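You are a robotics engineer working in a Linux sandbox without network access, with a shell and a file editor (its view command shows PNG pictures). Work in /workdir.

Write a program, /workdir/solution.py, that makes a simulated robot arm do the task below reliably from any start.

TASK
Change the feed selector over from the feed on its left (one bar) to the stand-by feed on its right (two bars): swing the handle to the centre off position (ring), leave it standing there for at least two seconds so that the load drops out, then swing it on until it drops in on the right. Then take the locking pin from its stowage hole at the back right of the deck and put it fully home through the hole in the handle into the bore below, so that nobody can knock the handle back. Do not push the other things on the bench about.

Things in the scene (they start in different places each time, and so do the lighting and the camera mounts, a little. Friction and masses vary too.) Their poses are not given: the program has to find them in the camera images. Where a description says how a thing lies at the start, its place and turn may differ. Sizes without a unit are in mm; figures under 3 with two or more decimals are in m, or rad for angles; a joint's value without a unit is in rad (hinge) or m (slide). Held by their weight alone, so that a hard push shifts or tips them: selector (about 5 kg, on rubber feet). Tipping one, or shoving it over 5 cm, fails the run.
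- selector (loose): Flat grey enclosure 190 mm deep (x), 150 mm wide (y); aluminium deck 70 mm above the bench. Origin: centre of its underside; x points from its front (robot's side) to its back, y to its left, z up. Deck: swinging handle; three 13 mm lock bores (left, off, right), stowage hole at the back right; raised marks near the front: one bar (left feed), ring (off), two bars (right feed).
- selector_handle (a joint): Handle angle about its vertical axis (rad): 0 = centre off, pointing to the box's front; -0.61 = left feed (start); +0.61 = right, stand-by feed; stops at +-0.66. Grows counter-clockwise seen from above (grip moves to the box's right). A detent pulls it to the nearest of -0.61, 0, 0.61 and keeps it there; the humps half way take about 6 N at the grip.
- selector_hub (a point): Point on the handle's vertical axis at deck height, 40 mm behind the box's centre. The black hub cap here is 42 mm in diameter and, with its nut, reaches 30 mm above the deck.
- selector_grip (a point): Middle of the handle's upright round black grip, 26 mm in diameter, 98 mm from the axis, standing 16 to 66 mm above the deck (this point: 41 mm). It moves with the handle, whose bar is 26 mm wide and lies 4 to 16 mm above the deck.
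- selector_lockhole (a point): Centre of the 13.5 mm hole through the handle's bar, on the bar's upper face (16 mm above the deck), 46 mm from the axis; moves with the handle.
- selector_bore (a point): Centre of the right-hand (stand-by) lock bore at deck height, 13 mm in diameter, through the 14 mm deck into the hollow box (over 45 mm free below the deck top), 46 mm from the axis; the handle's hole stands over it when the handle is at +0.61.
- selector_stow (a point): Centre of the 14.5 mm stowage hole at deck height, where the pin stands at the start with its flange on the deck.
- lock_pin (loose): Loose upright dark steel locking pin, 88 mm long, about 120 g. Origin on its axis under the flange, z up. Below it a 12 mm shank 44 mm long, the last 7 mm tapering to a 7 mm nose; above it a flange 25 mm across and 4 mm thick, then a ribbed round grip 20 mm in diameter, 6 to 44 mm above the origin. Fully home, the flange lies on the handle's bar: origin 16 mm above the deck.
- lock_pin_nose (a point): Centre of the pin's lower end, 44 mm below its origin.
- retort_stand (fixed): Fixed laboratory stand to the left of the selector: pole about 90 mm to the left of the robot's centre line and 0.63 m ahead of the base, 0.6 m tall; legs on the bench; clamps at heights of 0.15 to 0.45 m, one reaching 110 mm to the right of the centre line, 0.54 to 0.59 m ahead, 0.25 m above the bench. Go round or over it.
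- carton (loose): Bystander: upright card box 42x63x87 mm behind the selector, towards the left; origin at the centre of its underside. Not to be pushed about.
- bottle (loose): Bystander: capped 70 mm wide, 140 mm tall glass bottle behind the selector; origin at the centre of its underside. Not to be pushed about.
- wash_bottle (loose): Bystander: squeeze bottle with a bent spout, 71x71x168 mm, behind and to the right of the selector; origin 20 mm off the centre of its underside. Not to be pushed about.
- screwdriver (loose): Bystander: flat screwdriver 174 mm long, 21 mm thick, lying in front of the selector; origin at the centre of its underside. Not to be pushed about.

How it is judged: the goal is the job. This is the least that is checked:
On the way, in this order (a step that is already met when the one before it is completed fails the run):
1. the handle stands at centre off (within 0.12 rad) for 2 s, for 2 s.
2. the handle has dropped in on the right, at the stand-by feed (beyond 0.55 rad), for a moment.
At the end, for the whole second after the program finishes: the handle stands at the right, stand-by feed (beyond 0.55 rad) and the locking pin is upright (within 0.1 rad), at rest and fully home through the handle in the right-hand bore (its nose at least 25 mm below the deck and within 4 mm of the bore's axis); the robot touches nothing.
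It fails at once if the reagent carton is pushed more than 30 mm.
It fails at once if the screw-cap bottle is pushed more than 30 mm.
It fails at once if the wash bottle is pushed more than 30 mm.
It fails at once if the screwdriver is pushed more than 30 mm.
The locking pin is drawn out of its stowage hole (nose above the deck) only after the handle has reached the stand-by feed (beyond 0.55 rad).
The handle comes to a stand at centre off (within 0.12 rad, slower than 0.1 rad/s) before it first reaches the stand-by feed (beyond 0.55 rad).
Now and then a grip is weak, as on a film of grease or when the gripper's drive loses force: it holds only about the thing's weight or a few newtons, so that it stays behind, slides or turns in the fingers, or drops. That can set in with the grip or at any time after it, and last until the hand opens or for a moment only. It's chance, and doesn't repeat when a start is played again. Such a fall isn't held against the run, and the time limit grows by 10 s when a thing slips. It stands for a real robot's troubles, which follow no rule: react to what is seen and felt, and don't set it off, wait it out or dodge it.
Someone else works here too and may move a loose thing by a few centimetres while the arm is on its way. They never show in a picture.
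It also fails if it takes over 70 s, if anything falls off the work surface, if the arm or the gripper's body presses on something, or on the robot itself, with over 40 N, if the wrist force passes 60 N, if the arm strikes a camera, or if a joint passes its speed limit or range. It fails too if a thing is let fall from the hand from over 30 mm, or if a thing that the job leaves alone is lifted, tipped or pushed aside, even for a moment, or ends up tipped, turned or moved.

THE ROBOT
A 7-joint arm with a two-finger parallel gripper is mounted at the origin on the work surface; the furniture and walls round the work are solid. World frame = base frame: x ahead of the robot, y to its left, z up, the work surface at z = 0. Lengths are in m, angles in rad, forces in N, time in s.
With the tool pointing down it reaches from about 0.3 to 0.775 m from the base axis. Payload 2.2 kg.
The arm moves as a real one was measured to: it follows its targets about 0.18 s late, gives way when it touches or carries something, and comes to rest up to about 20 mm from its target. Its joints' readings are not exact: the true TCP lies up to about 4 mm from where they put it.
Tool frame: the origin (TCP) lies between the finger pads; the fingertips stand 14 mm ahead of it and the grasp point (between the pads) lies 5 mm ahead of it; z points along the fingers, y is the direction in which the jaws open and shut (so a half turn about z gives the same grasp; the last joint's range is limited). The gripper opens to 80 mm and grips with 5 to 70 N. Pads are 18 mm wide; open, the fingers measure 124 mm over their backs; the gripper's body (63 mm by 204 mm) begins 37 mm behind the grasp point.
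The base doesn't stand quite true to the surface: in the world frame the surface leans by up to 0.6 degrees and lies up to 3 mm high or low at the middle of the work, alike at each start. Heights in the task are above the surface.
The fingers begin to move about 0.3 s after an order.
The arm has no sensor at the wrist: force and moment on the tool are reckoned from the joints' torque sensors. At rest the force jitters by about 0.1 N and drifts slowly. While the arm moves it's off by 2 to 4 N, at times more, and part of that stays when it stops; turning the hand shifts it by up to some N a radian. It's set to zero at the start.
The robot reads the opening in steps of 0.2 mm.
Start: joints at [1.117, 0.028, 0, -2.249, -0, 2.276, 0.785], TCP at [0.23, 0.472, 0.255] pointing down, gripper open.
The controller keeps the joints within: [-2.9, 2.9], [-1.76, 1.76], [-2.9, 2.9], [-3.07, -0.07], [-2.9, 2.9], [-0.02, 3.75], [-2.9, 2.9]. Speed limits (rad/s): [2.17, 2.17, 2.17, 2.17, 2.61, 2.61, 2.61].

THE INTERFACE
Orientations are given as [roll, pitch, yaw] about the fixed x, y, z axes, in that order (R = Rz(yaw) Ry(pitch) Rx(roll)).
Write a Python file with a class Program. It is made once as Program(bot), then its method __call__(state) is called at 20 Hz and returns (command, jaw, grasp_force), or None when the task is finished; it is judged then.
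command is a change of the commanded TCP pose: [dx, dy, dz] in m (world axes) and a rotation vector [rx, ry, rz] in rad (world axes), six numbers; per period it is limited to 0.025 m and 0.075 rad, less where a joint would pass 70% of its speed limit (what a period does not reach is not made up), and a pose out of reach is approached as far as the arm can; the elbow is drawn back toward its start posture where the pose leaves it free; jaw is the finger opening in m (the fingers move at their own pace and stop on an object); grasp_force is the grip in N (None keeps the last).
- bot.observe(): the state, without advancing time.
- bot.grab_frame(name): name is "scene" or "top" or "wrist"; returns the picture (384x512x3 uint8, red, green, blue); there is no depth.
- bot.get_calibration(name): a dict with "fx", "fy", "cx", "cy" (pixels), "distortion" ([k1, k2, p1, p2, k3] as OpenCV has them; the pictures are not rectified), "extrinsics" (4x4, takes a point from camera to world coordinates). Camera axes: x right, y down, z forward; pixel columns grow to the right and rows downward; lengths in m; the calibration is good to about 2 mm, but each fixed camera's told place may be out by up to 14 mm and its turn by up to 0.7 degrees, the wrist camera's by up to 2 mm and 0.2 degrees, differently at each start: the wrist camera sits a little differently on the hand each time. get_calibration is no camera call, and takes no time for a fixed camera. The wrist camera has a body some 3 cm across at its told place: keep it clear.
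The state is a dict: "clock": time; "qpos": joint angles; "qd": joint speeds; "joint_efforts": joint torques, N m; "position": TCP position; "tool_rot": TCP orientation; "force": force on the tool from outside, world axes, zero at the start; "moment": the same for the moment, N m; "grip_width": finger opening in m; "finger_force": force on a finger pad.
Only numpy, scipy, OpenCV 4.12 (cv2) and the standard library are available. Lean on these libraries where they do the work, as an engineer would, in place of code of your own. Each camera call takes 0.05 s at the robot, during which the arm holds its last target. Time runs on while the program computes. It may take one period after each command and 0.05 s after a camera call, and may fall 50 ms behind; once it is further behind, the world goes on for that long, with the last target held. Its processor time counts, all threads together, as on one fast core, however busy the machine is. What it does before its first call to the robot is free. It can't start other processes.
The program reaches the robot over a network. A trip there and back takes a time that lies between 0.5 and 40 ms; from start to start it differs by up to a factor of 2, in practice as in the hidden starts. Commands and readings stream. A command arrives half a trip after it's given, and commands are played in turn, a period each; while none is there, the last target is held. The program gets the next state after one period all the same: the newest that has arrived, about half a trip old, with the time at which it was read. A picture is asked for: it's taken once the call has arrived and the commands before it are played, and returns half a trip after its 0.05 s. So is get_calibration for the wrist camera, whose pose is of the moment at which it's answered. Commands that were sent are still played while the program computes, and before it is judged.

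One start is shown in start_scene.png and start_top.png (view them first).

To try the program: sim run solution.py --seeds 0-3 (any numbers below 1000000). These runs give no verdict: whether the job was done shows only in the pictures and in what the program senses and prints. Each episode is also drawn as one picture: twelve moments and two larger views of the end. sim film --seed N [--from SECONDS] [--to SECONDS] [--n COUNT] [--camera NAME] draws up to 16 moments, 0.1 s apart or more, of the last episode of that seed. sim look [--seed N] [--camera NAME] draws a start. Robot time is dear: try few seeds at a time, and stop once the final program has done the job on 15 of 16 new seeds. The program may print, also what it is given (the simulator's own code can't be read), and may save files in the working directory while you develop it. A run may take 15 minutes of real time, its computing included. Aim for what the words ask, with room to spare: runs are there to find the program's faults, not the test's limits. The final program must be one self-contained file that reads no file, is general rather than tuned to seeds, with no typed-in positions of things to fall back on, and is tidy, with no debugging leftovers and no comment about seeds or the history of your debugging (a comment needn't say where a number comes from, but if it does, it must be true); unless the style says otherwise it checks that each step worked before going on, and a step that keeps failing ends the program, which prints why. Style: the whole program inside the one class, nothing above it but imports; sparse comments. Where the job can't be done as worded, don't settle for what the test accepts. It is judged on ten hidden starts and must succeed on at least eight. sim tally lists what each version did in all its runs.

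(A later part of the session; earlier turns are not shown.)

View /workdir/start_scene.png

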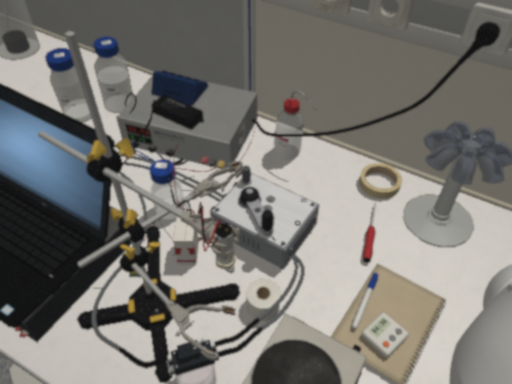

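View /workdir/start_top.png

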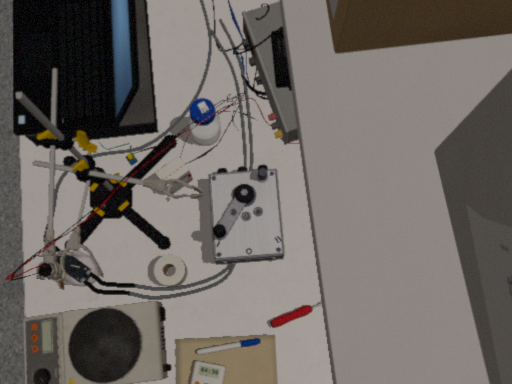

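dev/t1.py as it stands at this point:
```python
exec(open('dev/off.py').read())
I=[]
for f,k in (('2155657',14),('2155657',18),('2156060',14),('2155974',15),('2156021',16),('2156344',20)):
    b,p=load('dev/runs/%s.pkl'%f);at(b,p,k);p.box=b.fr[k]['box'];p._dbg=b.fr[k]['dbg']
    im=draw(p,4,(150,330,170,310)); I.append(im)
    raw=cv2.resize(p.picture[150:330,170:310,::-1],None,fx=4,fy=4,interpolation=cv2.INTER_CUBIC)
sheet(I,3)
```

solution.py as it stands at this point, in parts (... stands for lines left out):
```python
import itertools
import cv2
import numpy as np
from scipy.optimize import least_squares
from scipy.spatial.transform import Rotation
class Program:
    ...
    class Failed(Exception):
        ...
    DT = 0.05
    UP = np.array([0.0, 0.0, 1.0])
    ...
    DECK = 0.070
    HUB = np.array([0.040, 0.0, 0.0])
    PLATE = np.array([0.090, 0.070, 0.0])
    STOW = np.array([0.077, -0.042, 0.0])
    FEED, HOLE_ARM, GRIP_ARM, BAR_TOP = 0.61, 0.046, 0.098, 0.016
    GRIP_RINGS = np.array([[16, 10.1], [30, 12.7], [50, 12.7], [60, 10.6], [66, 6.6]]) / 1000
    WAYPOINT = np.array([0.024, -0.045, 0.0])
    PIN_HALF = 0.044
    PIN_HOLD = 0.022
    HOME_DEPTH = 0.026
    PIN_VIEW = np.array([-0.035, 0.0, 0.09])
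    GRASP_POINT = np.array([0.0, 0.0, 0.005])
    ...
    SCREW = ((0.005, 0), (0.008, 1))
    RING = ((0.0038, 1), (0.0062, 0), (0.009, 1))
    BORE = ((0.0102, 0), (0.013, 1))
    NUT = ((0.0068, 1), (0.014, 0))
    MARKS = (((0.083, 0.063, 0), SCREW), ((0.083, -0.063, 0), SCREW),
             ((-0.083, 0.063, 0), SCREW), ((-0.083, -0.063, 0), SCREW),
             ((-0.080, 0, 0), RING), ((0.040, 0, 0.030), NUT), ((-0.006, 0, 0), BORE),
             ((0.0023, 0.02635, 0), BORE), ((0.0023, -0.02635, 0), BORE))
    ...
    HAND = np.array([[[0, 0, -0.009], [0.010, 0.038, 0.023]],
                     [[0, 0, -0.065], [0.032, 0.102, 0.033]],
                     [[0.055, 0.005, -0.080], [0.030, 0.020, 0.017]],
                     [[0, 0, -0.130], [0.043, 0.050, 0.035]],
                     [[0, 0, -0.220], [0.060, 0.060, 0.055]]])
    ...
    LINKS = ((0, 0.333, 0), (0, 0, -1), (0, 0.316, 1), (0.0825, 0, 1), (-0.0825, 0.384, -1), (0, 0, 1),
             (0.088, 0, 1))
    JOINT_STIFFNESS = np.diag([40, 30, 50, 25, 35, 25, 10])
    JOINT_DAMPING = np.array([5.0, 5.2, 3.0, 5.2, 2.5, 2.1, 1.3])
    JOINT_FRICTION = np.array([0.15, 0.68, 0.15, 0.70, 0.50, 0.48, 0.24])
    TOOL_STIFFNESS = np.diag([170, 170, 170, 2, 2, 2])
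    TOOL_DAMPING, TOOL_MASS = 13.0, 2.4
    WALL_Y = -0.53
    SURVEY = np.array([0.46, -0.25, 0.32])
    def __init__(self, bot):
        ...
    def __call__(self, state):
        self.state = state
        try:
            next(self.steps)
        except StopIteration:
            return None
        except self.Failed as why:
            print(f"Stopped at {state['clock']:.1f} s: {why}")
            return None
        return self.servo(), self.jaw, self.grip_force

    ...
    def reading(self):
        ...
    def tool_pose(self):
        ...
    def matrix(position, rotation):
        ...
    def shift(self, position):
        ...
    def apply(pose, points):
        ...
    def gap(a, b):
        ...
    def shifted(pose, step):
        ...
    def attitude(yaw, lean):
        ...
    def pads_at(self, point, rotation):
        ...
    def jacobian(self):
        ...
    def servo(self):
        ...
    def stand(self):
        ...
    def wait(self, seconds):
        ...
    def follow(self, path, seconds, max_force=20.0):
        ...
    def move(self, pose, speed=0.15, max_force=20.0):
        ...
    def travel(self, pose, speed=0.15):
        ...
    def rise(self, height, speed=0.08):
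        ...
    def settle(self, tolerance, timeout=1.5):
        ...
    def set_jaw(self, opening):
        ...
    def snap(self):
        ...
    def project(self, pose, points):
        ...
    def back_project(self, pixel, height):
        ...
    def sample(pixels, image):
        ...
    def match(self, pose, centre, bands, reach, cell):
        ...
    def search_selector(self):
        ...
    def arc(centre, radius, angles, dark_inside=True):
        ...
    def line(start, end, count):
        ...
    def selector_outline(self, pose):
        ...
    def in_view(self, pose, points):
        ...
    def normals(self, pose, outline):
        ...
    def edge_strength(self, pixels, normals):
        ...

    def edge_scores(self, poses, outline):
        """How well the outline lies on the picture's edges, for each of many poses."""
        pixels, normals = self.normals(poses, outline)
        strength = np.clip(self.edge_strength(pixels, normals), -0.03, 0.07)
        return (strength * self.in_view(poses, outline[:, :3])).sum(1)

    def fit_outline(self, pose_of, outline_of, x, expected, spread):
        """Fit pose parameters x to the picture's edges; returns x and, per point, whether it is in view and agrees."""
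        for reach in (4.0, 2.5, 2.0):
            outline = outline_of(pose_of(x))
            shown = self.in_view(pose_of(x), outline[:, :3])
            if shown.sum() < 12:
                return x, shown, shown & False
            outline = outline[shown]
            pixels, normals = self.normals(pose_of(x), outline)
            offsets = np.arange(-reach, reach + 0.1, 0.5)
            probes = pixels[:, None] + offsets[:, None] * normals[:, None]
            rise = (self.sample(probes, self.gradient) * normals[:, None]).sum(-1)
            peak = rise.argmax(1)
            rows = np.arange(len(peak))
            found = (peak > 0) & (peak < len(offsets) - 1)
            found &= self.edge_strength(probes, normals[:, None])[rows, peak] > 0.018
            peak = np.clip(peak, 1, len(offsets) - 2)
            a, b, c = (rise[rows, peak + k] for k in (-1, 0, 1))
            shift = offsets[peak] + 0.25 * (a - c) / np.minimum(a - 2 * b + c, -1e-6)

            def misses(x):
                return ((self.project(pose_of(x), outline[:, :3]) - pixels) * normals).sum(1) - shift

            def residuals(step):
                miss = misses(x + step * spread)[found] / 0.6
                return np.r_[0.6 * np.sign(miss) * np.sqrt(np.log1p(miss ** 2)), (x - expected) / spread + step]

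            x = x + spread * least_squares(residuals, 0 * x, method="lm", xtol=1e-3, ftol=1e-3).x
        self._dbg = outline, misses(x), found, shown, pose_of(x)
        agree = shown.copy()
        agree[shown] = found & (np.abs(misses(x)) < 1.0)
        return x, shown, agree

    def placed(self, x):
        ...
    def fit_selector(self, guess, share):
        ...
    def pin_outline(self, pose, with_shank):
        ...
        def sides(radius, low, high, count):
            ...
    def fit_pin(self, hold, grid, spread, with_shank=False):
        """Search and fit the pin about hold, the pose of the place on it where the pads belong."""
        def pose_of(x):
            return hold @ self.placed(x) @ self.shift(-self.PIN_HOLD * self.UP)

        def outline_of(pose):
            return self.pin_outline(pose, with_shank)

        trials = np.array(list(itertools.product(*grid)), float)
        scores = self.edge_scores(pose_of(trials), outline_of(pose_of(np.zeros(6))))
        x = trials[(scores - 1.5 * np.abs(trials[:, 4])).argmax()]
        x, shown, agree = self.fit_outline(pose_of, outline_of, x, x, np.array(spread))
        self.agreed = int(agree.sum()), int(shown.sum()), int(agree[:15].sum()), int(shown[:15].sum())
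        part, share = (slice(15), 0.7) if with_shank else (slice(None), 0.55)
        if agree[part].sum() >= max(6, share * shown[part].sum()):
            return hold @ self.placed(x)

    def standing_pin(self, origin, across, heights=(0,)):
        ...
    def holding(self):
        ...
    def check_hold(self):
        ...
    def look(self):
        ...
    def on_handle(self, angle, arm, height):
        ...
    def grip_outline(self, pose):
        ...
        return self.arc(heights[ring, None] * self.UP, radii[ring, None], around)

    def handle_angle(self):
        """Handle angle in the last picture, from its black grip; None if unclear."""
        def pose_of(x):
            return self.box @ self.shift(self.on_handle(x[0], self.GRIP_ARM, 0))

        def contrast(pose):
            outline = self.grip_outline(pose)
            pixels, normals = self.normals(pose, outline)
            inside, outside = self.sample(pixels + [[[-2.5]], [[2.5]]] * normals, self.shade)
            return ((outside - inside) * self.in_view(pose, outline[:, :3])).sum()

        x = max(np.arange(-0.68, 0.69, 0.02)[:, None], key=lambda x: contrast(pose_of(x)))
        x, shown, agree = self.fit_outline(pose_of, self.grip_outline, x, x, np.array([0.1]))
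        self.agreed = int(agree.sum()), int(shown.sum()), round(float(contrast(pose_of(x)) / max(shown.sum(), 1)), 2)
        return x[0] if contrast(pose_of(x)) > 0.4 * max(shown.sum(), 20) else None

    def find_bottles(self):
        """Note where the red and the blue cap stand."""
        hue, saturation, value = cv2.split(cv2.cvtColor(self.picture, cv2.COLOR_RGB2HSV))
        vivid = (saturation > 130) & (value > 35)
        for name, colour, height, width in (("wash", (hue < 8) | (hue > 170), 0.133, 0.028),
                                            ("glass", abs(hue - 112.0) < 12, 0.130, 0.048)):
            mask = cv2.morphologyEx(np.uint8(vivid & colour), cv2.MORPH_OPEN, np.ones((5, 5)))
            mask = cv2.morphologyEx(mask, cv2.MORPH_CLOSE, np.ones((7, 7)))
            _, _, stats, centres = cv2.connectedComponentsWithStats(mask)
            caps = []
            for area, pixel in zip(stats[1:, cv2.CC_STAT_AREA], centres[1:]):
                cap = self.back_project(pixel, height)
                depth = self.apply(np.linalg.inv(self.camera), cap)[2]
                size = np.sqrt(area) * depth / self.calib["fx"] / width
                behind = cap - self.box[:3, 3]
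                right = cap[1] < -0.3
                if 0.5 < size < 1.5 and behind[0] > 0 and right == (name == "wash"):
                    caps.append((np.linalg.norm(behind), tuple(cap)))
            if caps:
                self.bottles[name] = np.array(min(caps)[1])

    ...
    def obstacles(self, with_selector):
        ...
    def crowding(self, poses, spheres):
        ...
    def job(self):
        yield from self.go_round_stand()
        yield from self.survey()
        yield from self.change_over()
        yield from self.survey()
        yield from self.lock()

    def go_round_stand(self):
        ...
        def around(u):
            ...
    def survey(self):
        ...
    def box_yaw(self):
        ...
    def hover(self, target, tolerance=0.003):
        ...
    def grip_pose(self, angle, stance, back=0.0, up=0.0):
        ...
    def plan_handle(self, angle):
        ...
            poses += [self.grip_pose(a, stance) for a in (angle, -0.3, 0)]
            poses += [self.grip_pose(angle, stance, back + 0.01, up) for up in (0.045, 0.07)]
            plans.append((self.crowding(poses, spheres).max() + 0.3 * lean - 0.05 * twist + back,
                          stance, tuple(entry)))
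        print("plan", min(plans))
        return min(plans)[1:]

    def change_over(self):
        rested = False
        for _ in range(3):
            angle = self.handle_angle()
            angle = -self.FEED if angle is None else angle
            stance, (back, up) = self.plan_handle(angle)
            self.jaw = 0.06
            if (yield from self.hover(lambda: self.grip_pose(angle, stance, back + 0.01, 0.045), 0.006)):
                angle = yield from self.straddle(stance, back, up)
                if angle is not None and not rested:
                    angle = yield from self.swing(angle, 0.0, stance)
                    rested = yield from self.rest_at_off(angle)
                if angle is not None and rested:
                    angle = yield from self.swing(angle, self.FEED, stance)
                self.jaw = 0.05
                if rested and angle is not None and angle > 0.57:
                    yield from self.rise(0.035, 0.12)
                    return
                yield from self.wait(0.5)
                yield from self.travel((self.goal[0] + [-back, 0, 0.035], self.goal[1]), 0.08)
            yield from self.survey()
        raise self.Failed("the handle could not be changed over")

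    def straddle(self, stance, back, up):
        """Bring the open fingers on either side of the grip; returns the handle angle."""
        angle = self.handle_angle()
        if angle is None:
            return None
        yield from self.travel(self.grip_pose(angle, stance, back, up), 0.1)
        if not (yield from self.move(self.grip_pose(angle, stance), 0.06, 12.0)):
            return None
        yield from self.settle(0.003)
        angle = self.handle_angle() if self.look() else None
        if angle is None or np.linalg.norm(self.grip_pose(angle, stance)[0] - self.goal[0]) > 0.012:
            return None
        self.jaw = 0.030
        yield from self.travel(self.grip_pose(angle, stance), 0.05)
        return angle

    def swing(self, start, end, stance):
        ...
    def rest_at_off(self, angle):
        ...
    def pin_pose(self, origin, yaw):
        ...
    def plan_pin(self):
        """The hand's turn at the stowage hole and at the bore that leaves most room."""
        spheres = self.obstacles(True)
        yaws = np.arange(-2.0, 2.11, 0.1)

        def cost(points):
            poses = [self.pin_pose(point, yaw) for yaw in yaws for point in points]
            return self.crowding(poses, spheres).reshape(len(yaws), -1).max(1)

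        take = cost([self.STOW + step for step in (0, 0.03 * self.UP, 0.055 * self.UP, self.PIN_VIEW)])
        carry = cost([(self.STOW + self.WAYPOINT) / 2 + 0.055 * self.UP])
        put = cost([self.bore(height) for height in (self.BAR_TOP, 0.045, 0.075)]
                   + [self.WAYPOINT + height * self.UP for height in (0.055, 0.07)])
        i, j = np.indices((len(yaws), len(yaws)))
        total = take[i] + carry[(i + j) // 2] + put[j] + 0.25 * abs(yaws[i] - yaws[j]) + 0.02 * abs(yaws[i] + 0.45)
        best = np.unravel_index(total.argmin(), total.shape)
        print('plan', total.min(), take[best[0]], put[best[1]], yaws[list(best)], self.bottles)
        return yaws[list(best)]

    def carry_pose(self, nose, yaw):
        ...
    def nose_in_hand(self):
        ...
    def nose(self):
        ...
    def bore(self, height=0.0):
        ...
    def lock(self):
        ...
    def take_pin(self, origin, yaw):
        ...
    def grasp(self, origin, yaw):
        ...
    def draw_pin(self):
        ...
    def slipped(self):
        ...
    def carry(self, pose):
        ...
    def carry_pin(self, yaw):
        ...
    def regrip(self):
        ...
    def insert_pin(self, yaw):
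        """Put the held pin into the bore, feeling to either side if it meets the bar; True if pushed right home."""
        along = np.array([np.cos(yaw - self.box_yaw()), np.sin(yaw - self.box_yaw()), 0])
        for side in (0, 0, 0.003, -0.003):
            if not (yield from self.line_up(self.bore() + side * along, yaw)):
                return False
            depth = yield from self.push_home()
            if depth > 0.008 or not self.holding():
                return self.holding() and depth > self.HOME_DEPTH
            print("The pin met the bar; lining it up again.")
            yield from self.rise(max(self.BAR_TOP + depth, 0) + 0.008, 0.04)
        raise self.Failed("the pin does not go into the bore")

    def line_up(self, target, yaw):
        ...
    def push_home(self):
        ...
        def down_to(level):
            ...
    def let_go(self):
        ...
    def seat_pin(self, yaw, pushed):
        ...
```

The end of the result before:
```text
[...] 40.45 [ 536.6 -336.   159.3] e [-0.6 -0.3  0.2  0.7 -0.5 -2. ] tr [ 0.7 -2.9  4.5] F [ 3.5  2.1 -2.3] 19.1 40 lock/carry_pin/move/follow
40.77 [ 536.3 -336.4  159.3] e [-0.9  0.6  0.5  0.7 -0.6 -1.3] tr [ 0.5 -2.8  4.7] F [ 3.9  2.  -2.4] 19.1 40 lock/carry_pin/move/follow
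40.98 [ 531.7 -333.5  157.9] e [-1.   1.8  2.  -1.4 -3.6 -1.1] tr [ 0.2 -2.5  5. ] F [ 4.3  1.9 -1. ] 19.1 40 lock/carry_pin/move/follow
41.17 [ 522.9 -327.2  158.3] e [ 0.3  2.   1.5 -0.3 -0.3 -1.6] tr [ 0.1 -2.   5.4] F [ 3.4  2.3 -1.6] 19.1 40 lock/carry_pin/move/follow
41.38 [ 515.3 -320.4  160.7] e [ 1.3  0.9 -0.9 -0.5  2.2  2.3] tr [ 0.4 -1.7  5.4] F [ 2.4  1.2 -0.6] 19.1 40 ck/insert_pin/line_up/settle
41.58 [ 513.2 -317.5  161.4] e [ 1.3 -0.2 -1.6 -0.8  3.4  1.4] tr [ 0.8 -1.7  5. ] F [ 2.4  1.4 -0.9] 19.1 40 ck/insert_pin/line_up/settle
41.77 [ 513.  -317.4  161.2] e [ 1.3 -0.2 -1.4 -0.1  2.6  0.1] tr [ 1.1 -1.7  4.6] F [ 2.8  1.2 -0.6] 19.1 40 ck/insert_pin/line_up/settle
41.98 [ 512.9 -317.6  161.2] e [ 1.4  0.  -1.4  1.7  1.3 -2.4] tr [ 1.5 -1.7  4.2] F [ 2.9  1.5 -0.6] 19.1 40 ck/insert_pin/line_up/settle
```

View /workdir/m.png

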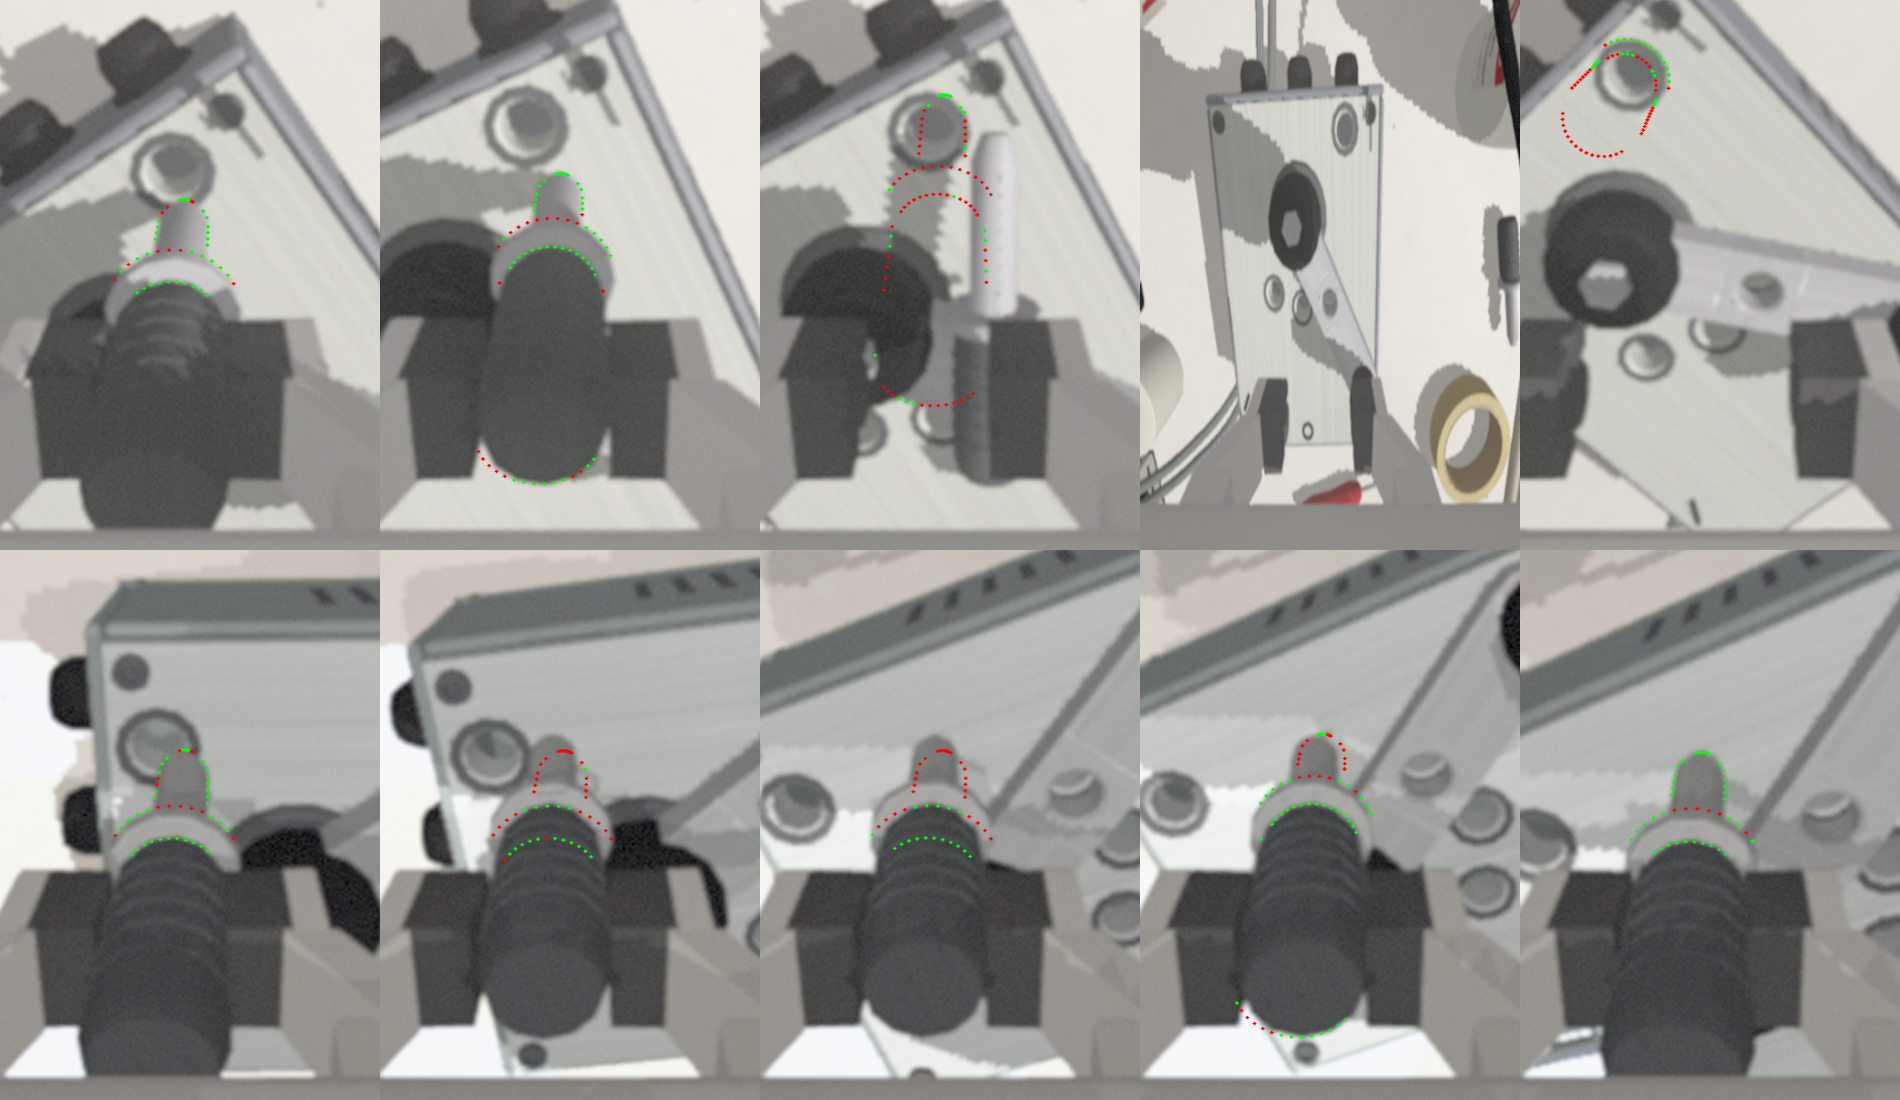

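```bash
cd /workdir && python3 - <<'E'
s=open('solution.py').read()
def rep(a,b,n=1):
    global s
    assert s.count(a)>=1,a
    s=s.replace(a,b)
def cut(a,b,new=''):
    global s
    i=s.index(a);j=s.index(b,i) if b else len(s)
    s=s[:i]+new+s[j:]
rep('''    def fit_outline(''','''    def contrast(self, pose, outline):
        """Mean step in log brightness across an outline; low when little of it is in view."""
        pixels, normals = self.normals(pose, outline)
        inside, outside = self.sample(pixels + [[[-2.5]], [[2.5]]] * normals, self.shade)
        shown = self.in_view(pose, outline[:, :3])
        return (outside - inside)[shown].sum() / max(shown.sum(), 0.4 * len(shown))

    def fit_outline(''')
cut("        def contrast(pose):","    def find_bottles",'''        def contrast(x):
            return self.contrast(pose_of(x), self.grip_outline(pose_of(x)))

        x = max(np.arange(-0.68, 0.69, 0.02)[:, None], key=contrast)
        x, _, _ = self.fit_outline(pose_of, self.grip_outline, x, x, np.array([0.1]))
        return x[0] if contrast(x) > 0.4 else None

''')
rep('''        part, share = (slice(15), 0.7) if with_shank else (slice(None), 0.55)
        if agree[part].sum() >= max(6, share * shown[part].sum()):
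''','''        part, share = (slice(15), 0.7) if with_shank else (slice(None), 0.55)
        on_flange = self.contrast(pose_of(x), outline_of(pose_of(x))[:15])
        self.agreed += (round(float(on_flange), 2),)
        if on_flange > 0.25 and agree[part].sum() >= max(6, share * shown[part].sum()):
''')
open('solution.py','w').write(s)
E
cat > dev/t7.py <<'E'
exec(open('dev/off.py').read())
for f in runs()[-13:]:
    b,p=load(f);print(f);o=p.fit_pin
    def fp(*a):
        r=o(*a);print('%.2f%s'%(p.agreed[-1],'' if r is not None else '!'),end=' ');return r
    p.fit_pin=fp
    for k,fr in enumerate(b.fr):
        if k<7 and fr.get('ok'): at(b,p,k);p.box=fr['box'];print('a%.2f'%p.handle_angle(),end=' ')
        if fr.get('dbg') is None: continue
        at(b,p,k);p.box=fr['box'];print('[%d]'%k,end='')
        if fr['held'] is not None and fr['st']['grip_width']<.021:
            p.held=fr['held'];n=p.nose_in_hand();r=p.check_hold();d=np.linalg.norm(p.nose_in_hand()-n)*1e3
            if d>3: print('SLIP%.0f'%d,end=' ')
        elif p.standing_pin(p.STOW,.005) is None: p.standing_pin(p.bore(p.BAR_TOP),.001,np.arange(0,.04,.0015))
    print()
E
python3 dev/t7.py
```

```text
dev/runs/2149601.pkl
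a-0.61 a-0.61 a-0.61 a-0.00 a-0.01 a0.61 a0.61 
dev/runs/2151840.pkl
a-0.60 a-0.61 a-0.61 a-0.00 a-0.01 a0.61 a0.61 [7]1.16 [8]1.03 [9]1.05 [10]1.04 [11]1.07 [12]1.06 [13]1.06 [14]1.07 [15]0.98! 1.17 
dev/runs/2152338.pkl
a-0.62 a-0.61 a-0.62 a-0.00 a-0.00 a0.61 a0.61 [7]1.01 [8]0.72 [9]0.71 [10]0.72 [11]0.69 [12]0.72 [13]0.73 [14]0.73 [15]0.72 [16]0.73 
dev/runs/2154078.pkl
a-0.62 a-0.61 a-0.62 a-0.01 a-0.01 a0.61 a0.61 [7]0.65 [8]0.64 [9]0.66 [10]0.65 [11]0.65 [12]0.68 [13]0.66 [14]0.66 [15]0.67 [16]0.66 [17]0.64 [18]0.68 
dev/runs/2155181.pkl
a-0.62 a-0.61 a-0.62 a-0.00 a-0.00 a0.61 a0.61 [7]0.67 [8]0.65 [9]0.64 [10]0.65 [11]0.65 [12]0.65 [13]0.67 [14]-0.29! 0.66 
dev/runs/2155658.pkl
a-0.62 a-0.61 a-0.61 a0.00 a0.00 a0.62 a0.62 [7]0.94 [8]0.88 [9]0.90 [10]0.93 [11]0.94 [12]0.87 [13]0.88 [14]0.90 [15]0.07! 0.89 
dev/runs/2155974.pkl
a-0.61 a-0.61 a-0.61 a-0.00 a-0.00 a0.61 a0.61 [7]1.30 [8]1.40 [9]1.05 [10]1.05 [11]1.04 [12]1.01 [13]1.01 [14]1.02 [15]0.23! 1.12 
dev/runs/2155657.pkl
a-0.61 a-0.61 a-0.61 a0.00 a0.00 a0.61 a0.61 [7]1.01 [8]1.03 [9]1.07 [10]1.10 [11]1.10 [12]1.09 [13]1.08 [14]0.66! 1.01 [15]0.78! 1.02 [16]0.00! 1.08 [17]1.07 [18]0.78! 1.00 [19]0.76! 1.02 [20]0.55! 1.08 [21]1.06 [22]0.73! 1.01 [23]0.78! 1.03 [24]0.69! 1.06 [25]1.07 [26]-0.05! 1.03 [27]0.79! 1.00 [28]0.75! 1.02 [29]0.00! 1.08 [30]1.08 
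dev/runs/2156060.pkl
a-0.61 a-0.61 a-0.61 a-0.00 a-0.00 a0.61 a0.61 [7]0.87 [8]0.87 [9]0.90 [10]0.93 [11]0.92 [12]0.91 [13]0.93 [14]0.85! 0.86 
dev/runs/2156021.pkl
a-0.61 a-0.61 a-0.61 a-0.00 a-0.00 a0.61 a0.61 [7]1.06 [8]1.05 [9]0.91 [10]0.82 SLIP4 [11]0.83 [12]1.09 [13]1.12 [14]1.13 [15]1.04 [16]0.03! 0.97 
dev/runs/2156344.pkl
a-0.61 a-0.61 a-0.61 a0.01 a0.01 a0.62 a0.61 [7]0.98 [8]0.88 [9]0.88 [10]0.13! 0.89 SLIP23 [11]0.96 [12]0.99 [13]0.89 [14]0.89 [15]0.90 [16]0.90 [17]0.90 [18]0.90 [19]0.90 [20]0.73! 0.84 
dev/runs/191070980.pkl
a-0.61 a-0.61 a-0.61 a0.00 a0.00 a0.61 a0.62 [7]0.81 [8]0.92 [9]0.88 [10]1.04 [11]0.94 [12]0.93 [13]0.99 [14]0.00! 0.62 SLIP14 [15]0.03! -0.06! [16]0.70! 0.46! [17]0.05! 0.30! [18]0.68! 0.47! [19]0.70! 0.30! [20]0.69! 0.45! [21]0.71! 0.31! [22]0.69! 0.47! 
dev/runs/224310690.pkl
a-0.61 a-0.61 a-0.61 a-0.00 a0.00 a0.62 a0.61 [7]1.01 [8]1.03 [9]1.06 [10]1.10 [11]1.09 [12]1.09 [13]1.10 [14]0.03! 1.06 SLIP12 [15]0.02! 1.06 SLIP13 [16]0.01! 1.06 SLIP13 [17]0.03! 1.07 SLIP13 [18]0.04! 1.05 SLIP13 [19]0.03! 1.10 SLIP13 [20]-0.00! 1.07 SLIP13 [21]1.06 [22]1.05 [23]0.18! 1.07 SLIP7 [24]1.10 [25]1.09 [26]1.10 [27]1.08 [28]1.10 [29]1.08 [30]1.06 [31]0.68! 1.01
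```

```bash
cd /workdir && cp solution.py dev/v19.py && python3 - <<'E'
import re
s=open('solution.py').read()
def rep(a,b,n=1):
    global s
    assert s.count(a)>=1,a
    s=s.replace(a,b)
def cut(a,b,new=''):
    global s
    i=s.index(a);j=s.index(b,i) if b else len(s)
    s=s[:i]+new+s[j:]
s='\n'.join(l for l in s.split('\n') if not re.match(r'''\s*(print\(["'](plan|slid|miss|pushed|seat)["']|self\._dbg|self\.agreed)''',l))
rep("on_flange > 0.25","on_flange > 0.3")
rep("right = cap[1] < -0.3","right = behind[1] < -0.08")
rep('''        except StopIteration:
            return None''','''        except StopIteration:
            print(f"Done at {state['clock']:.1f} s: on the stand-by feed, with the pin home.")
            return None''')
rep('''        yield from self.change_over()
        yield from self.survey()
''','''        yield from self.change_over()
''')
cut("    def change_over(self):","    def straddle",'''    def change_over(self):
        """Swing the handle to off, let it rest there, and swing it on to the stand-by feed."""
        expected, rested = -self.FEED, False
        for _ in range(3):
            stance, (back, up) = self.plan_handle(expected)
            self.jaw, angle = 0.06, None
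            if (yield from self.hover(lambda: self.grip_pose(expected, stance, back + 0.01, 0.045), 0.006)):
                angle = yield from self.straddle(stance, back, up)
                if angle is not None and not rested:
                    angle = yield from self.swing(angle, 0.0, stance)
                    rested = yield from self.rest_at_off(angle)
                if angle is not None and rested:
                    angle = yield from self.swing(angle, self.FEED, stance)
                self.jaw = 0.05
                if angle is not None and angle > 0.57:
                    yield from self.rise(0.035, 0.12)
                else:
                    yield from self.wait(0.5)
                    yield from self.travel((self.goal[0] + [-back, 0, 0.035], self.goal[1]), 0.08)
            yield from self.survey()
            seen = self.handle_angle()
            expected = next(a for a in (seen, angle, expected) if a is not None)
            if rested and expected > 0.57:
                return
            print("The handle is not changed over yet; trying again.")
        raise self.Failed("the handle could not be changed over")

''')
rep('''        """Fit pose parameters x to the picture's edges; returns x and, per point, whether it is in view and agrees."""''','''        """Fit pose parameters x to the picture's edges; returns x and which points show and agree."""''')
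rep("def fit_outline(self, pose_of, outline_of, x, expected, spread)","def fit_outline(self, pose_of, outline_of, x, expected, spread)")
rep('''"""Put the held pin into the bore, feeling to either side if it meets the bar; True if pushed right home."""''','''"""Put the held pin into the bore, trying to either side if it meets the bar; True if right home."""''')
rep('''        total = take[i] + carry[(i + j) // 2] + put[j] + 0.25 * abs(yaws[i] - yaws[j]) + 0.02 * abs(yaws[i] + 0.45)
''','''        turning = 0.25 * abs(yaws[i] - yaws[j]) + 0.02 * abs(yaws[i] + 0.45)
        total = take[i] + carry[(i + j) // 2] + put[j] + turning
''')
open('solution.py','w').write(s)
E
awk 'length>115{print FILENAME": "FNR": "length}' solution.py; grep -n "print(\|#" solution.py; python3 -m pyflakes solution.py 2>&1 | head; sed -i 's/s\.agreed/None/g' dev/wrap.py; sim run solution.py --seeds 100-103
```

```text
18:    # Selector frame: origin at the middle of the deck's top face.
32:    # Round marks, as bands of (outer radius, brightness).
42:    # The hand as boxes in the tool frame: (centre, half size).
48:    # The arm's links (a, d, twist in quarter turns), and how it yields at its joints and at the tool.
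81:            print(f"Done at {state['clock']:.1f} s: on the stand-by feed, with the pin home.")
84:            print(f"Stopped at {state['clock']:.1f} s: {why}")
88:    # ---- motion; poses are (position, Rotation) ----
216:    # ---- vision ----
504:    # ---- clearance ----
535:    # ---- the job ----
632:            print("The handle is not changed over yet; trying again.")
768:                print("The pin did not come up as it should; taking it again.")
807:        print("The pin slipped in the fingers; gripping it afresh.")
839:            print("The pin met the bar; lining it up again.")
890:            # Seen from above, height is good to a few mm only; a push that went right down counts for more.
seed 100: ran (44.48 s, 1.07 s of it while the program computed)
  peaks (forces smoothed over 0.04 s; joint_speed as a share of its limit): {'wrist_N': 8.5, 'joint_speed': 0.45}
  printed:
    Done at 43.0 s: on the stand-by feed, with the pin home.
seed 101: ran (41.93 s, 1.05 s of it while the program computed)
  peaks (forces smoothed over 0.04 s; joint_speed as a share of its limit): {'wrist_N': 9.08, 'joint_speed': 0.45}
  printed:
    Done at 40.4 s: on the stand-by feed, with the pin home.
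seed 102: ran (45.08 s, 1.02 s of it while the program computed)
  peaks (forces smoothed over 0.04 s; joint_speed as a share of its limit): {'wrist_N': 9.32, 'joint_speed': 0.45}
  printed:
    Done at 43.6 s: on the stand-by feed, with the pin home.
seed 103: ran (41.85 s, 1.05 s of it while the program computed)
  peaks (forces smoothed over 0.04 s; joint_speed as a share of its limit): {'wrist_N': 8.82, 'joint_speed': 0.45}
  printed:
    Done at 40.4 s: on the stand-by feed, with the pin home.
seed 100 drawn, picture: /workdir/pics/film_23_100.png
seed 101 drawn, picture: /workdir/pics/film_23_101.png
seed 102 drawn, picture: /workdir/pics/film_23_102.png
seed 103 drawn, picture: /workdir/pics/film_23_103.png
4 run
```

View /workdir/pics/film_23_100.png

```bash
cd /workdir && cat > dev/ends.py <<'E'
import sys,cv2,glob,numpy as np,os
R=[]
for s in sys.argv[1:]:
    a=cv2.imread(max(glob.glob('pics/film_*_%s.png'%s),key=os.path.getmtime))
    z=lambda i:cv2.resize(i,(600,450),interpolation=cv2.INTER_CUBIC)
    r=np.hstack([z(a[:225,:300]),z(a[450:675,900:]),a[675:,:600]]);cv2.putText(r,s,(480,30),0,1,(0,0,255),2);R.append(r)
cv2.imwrite('m.png',np.vstack(R))
E
python3 dev/ends.py 100 101 102 103
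```

View /workdir/m.png

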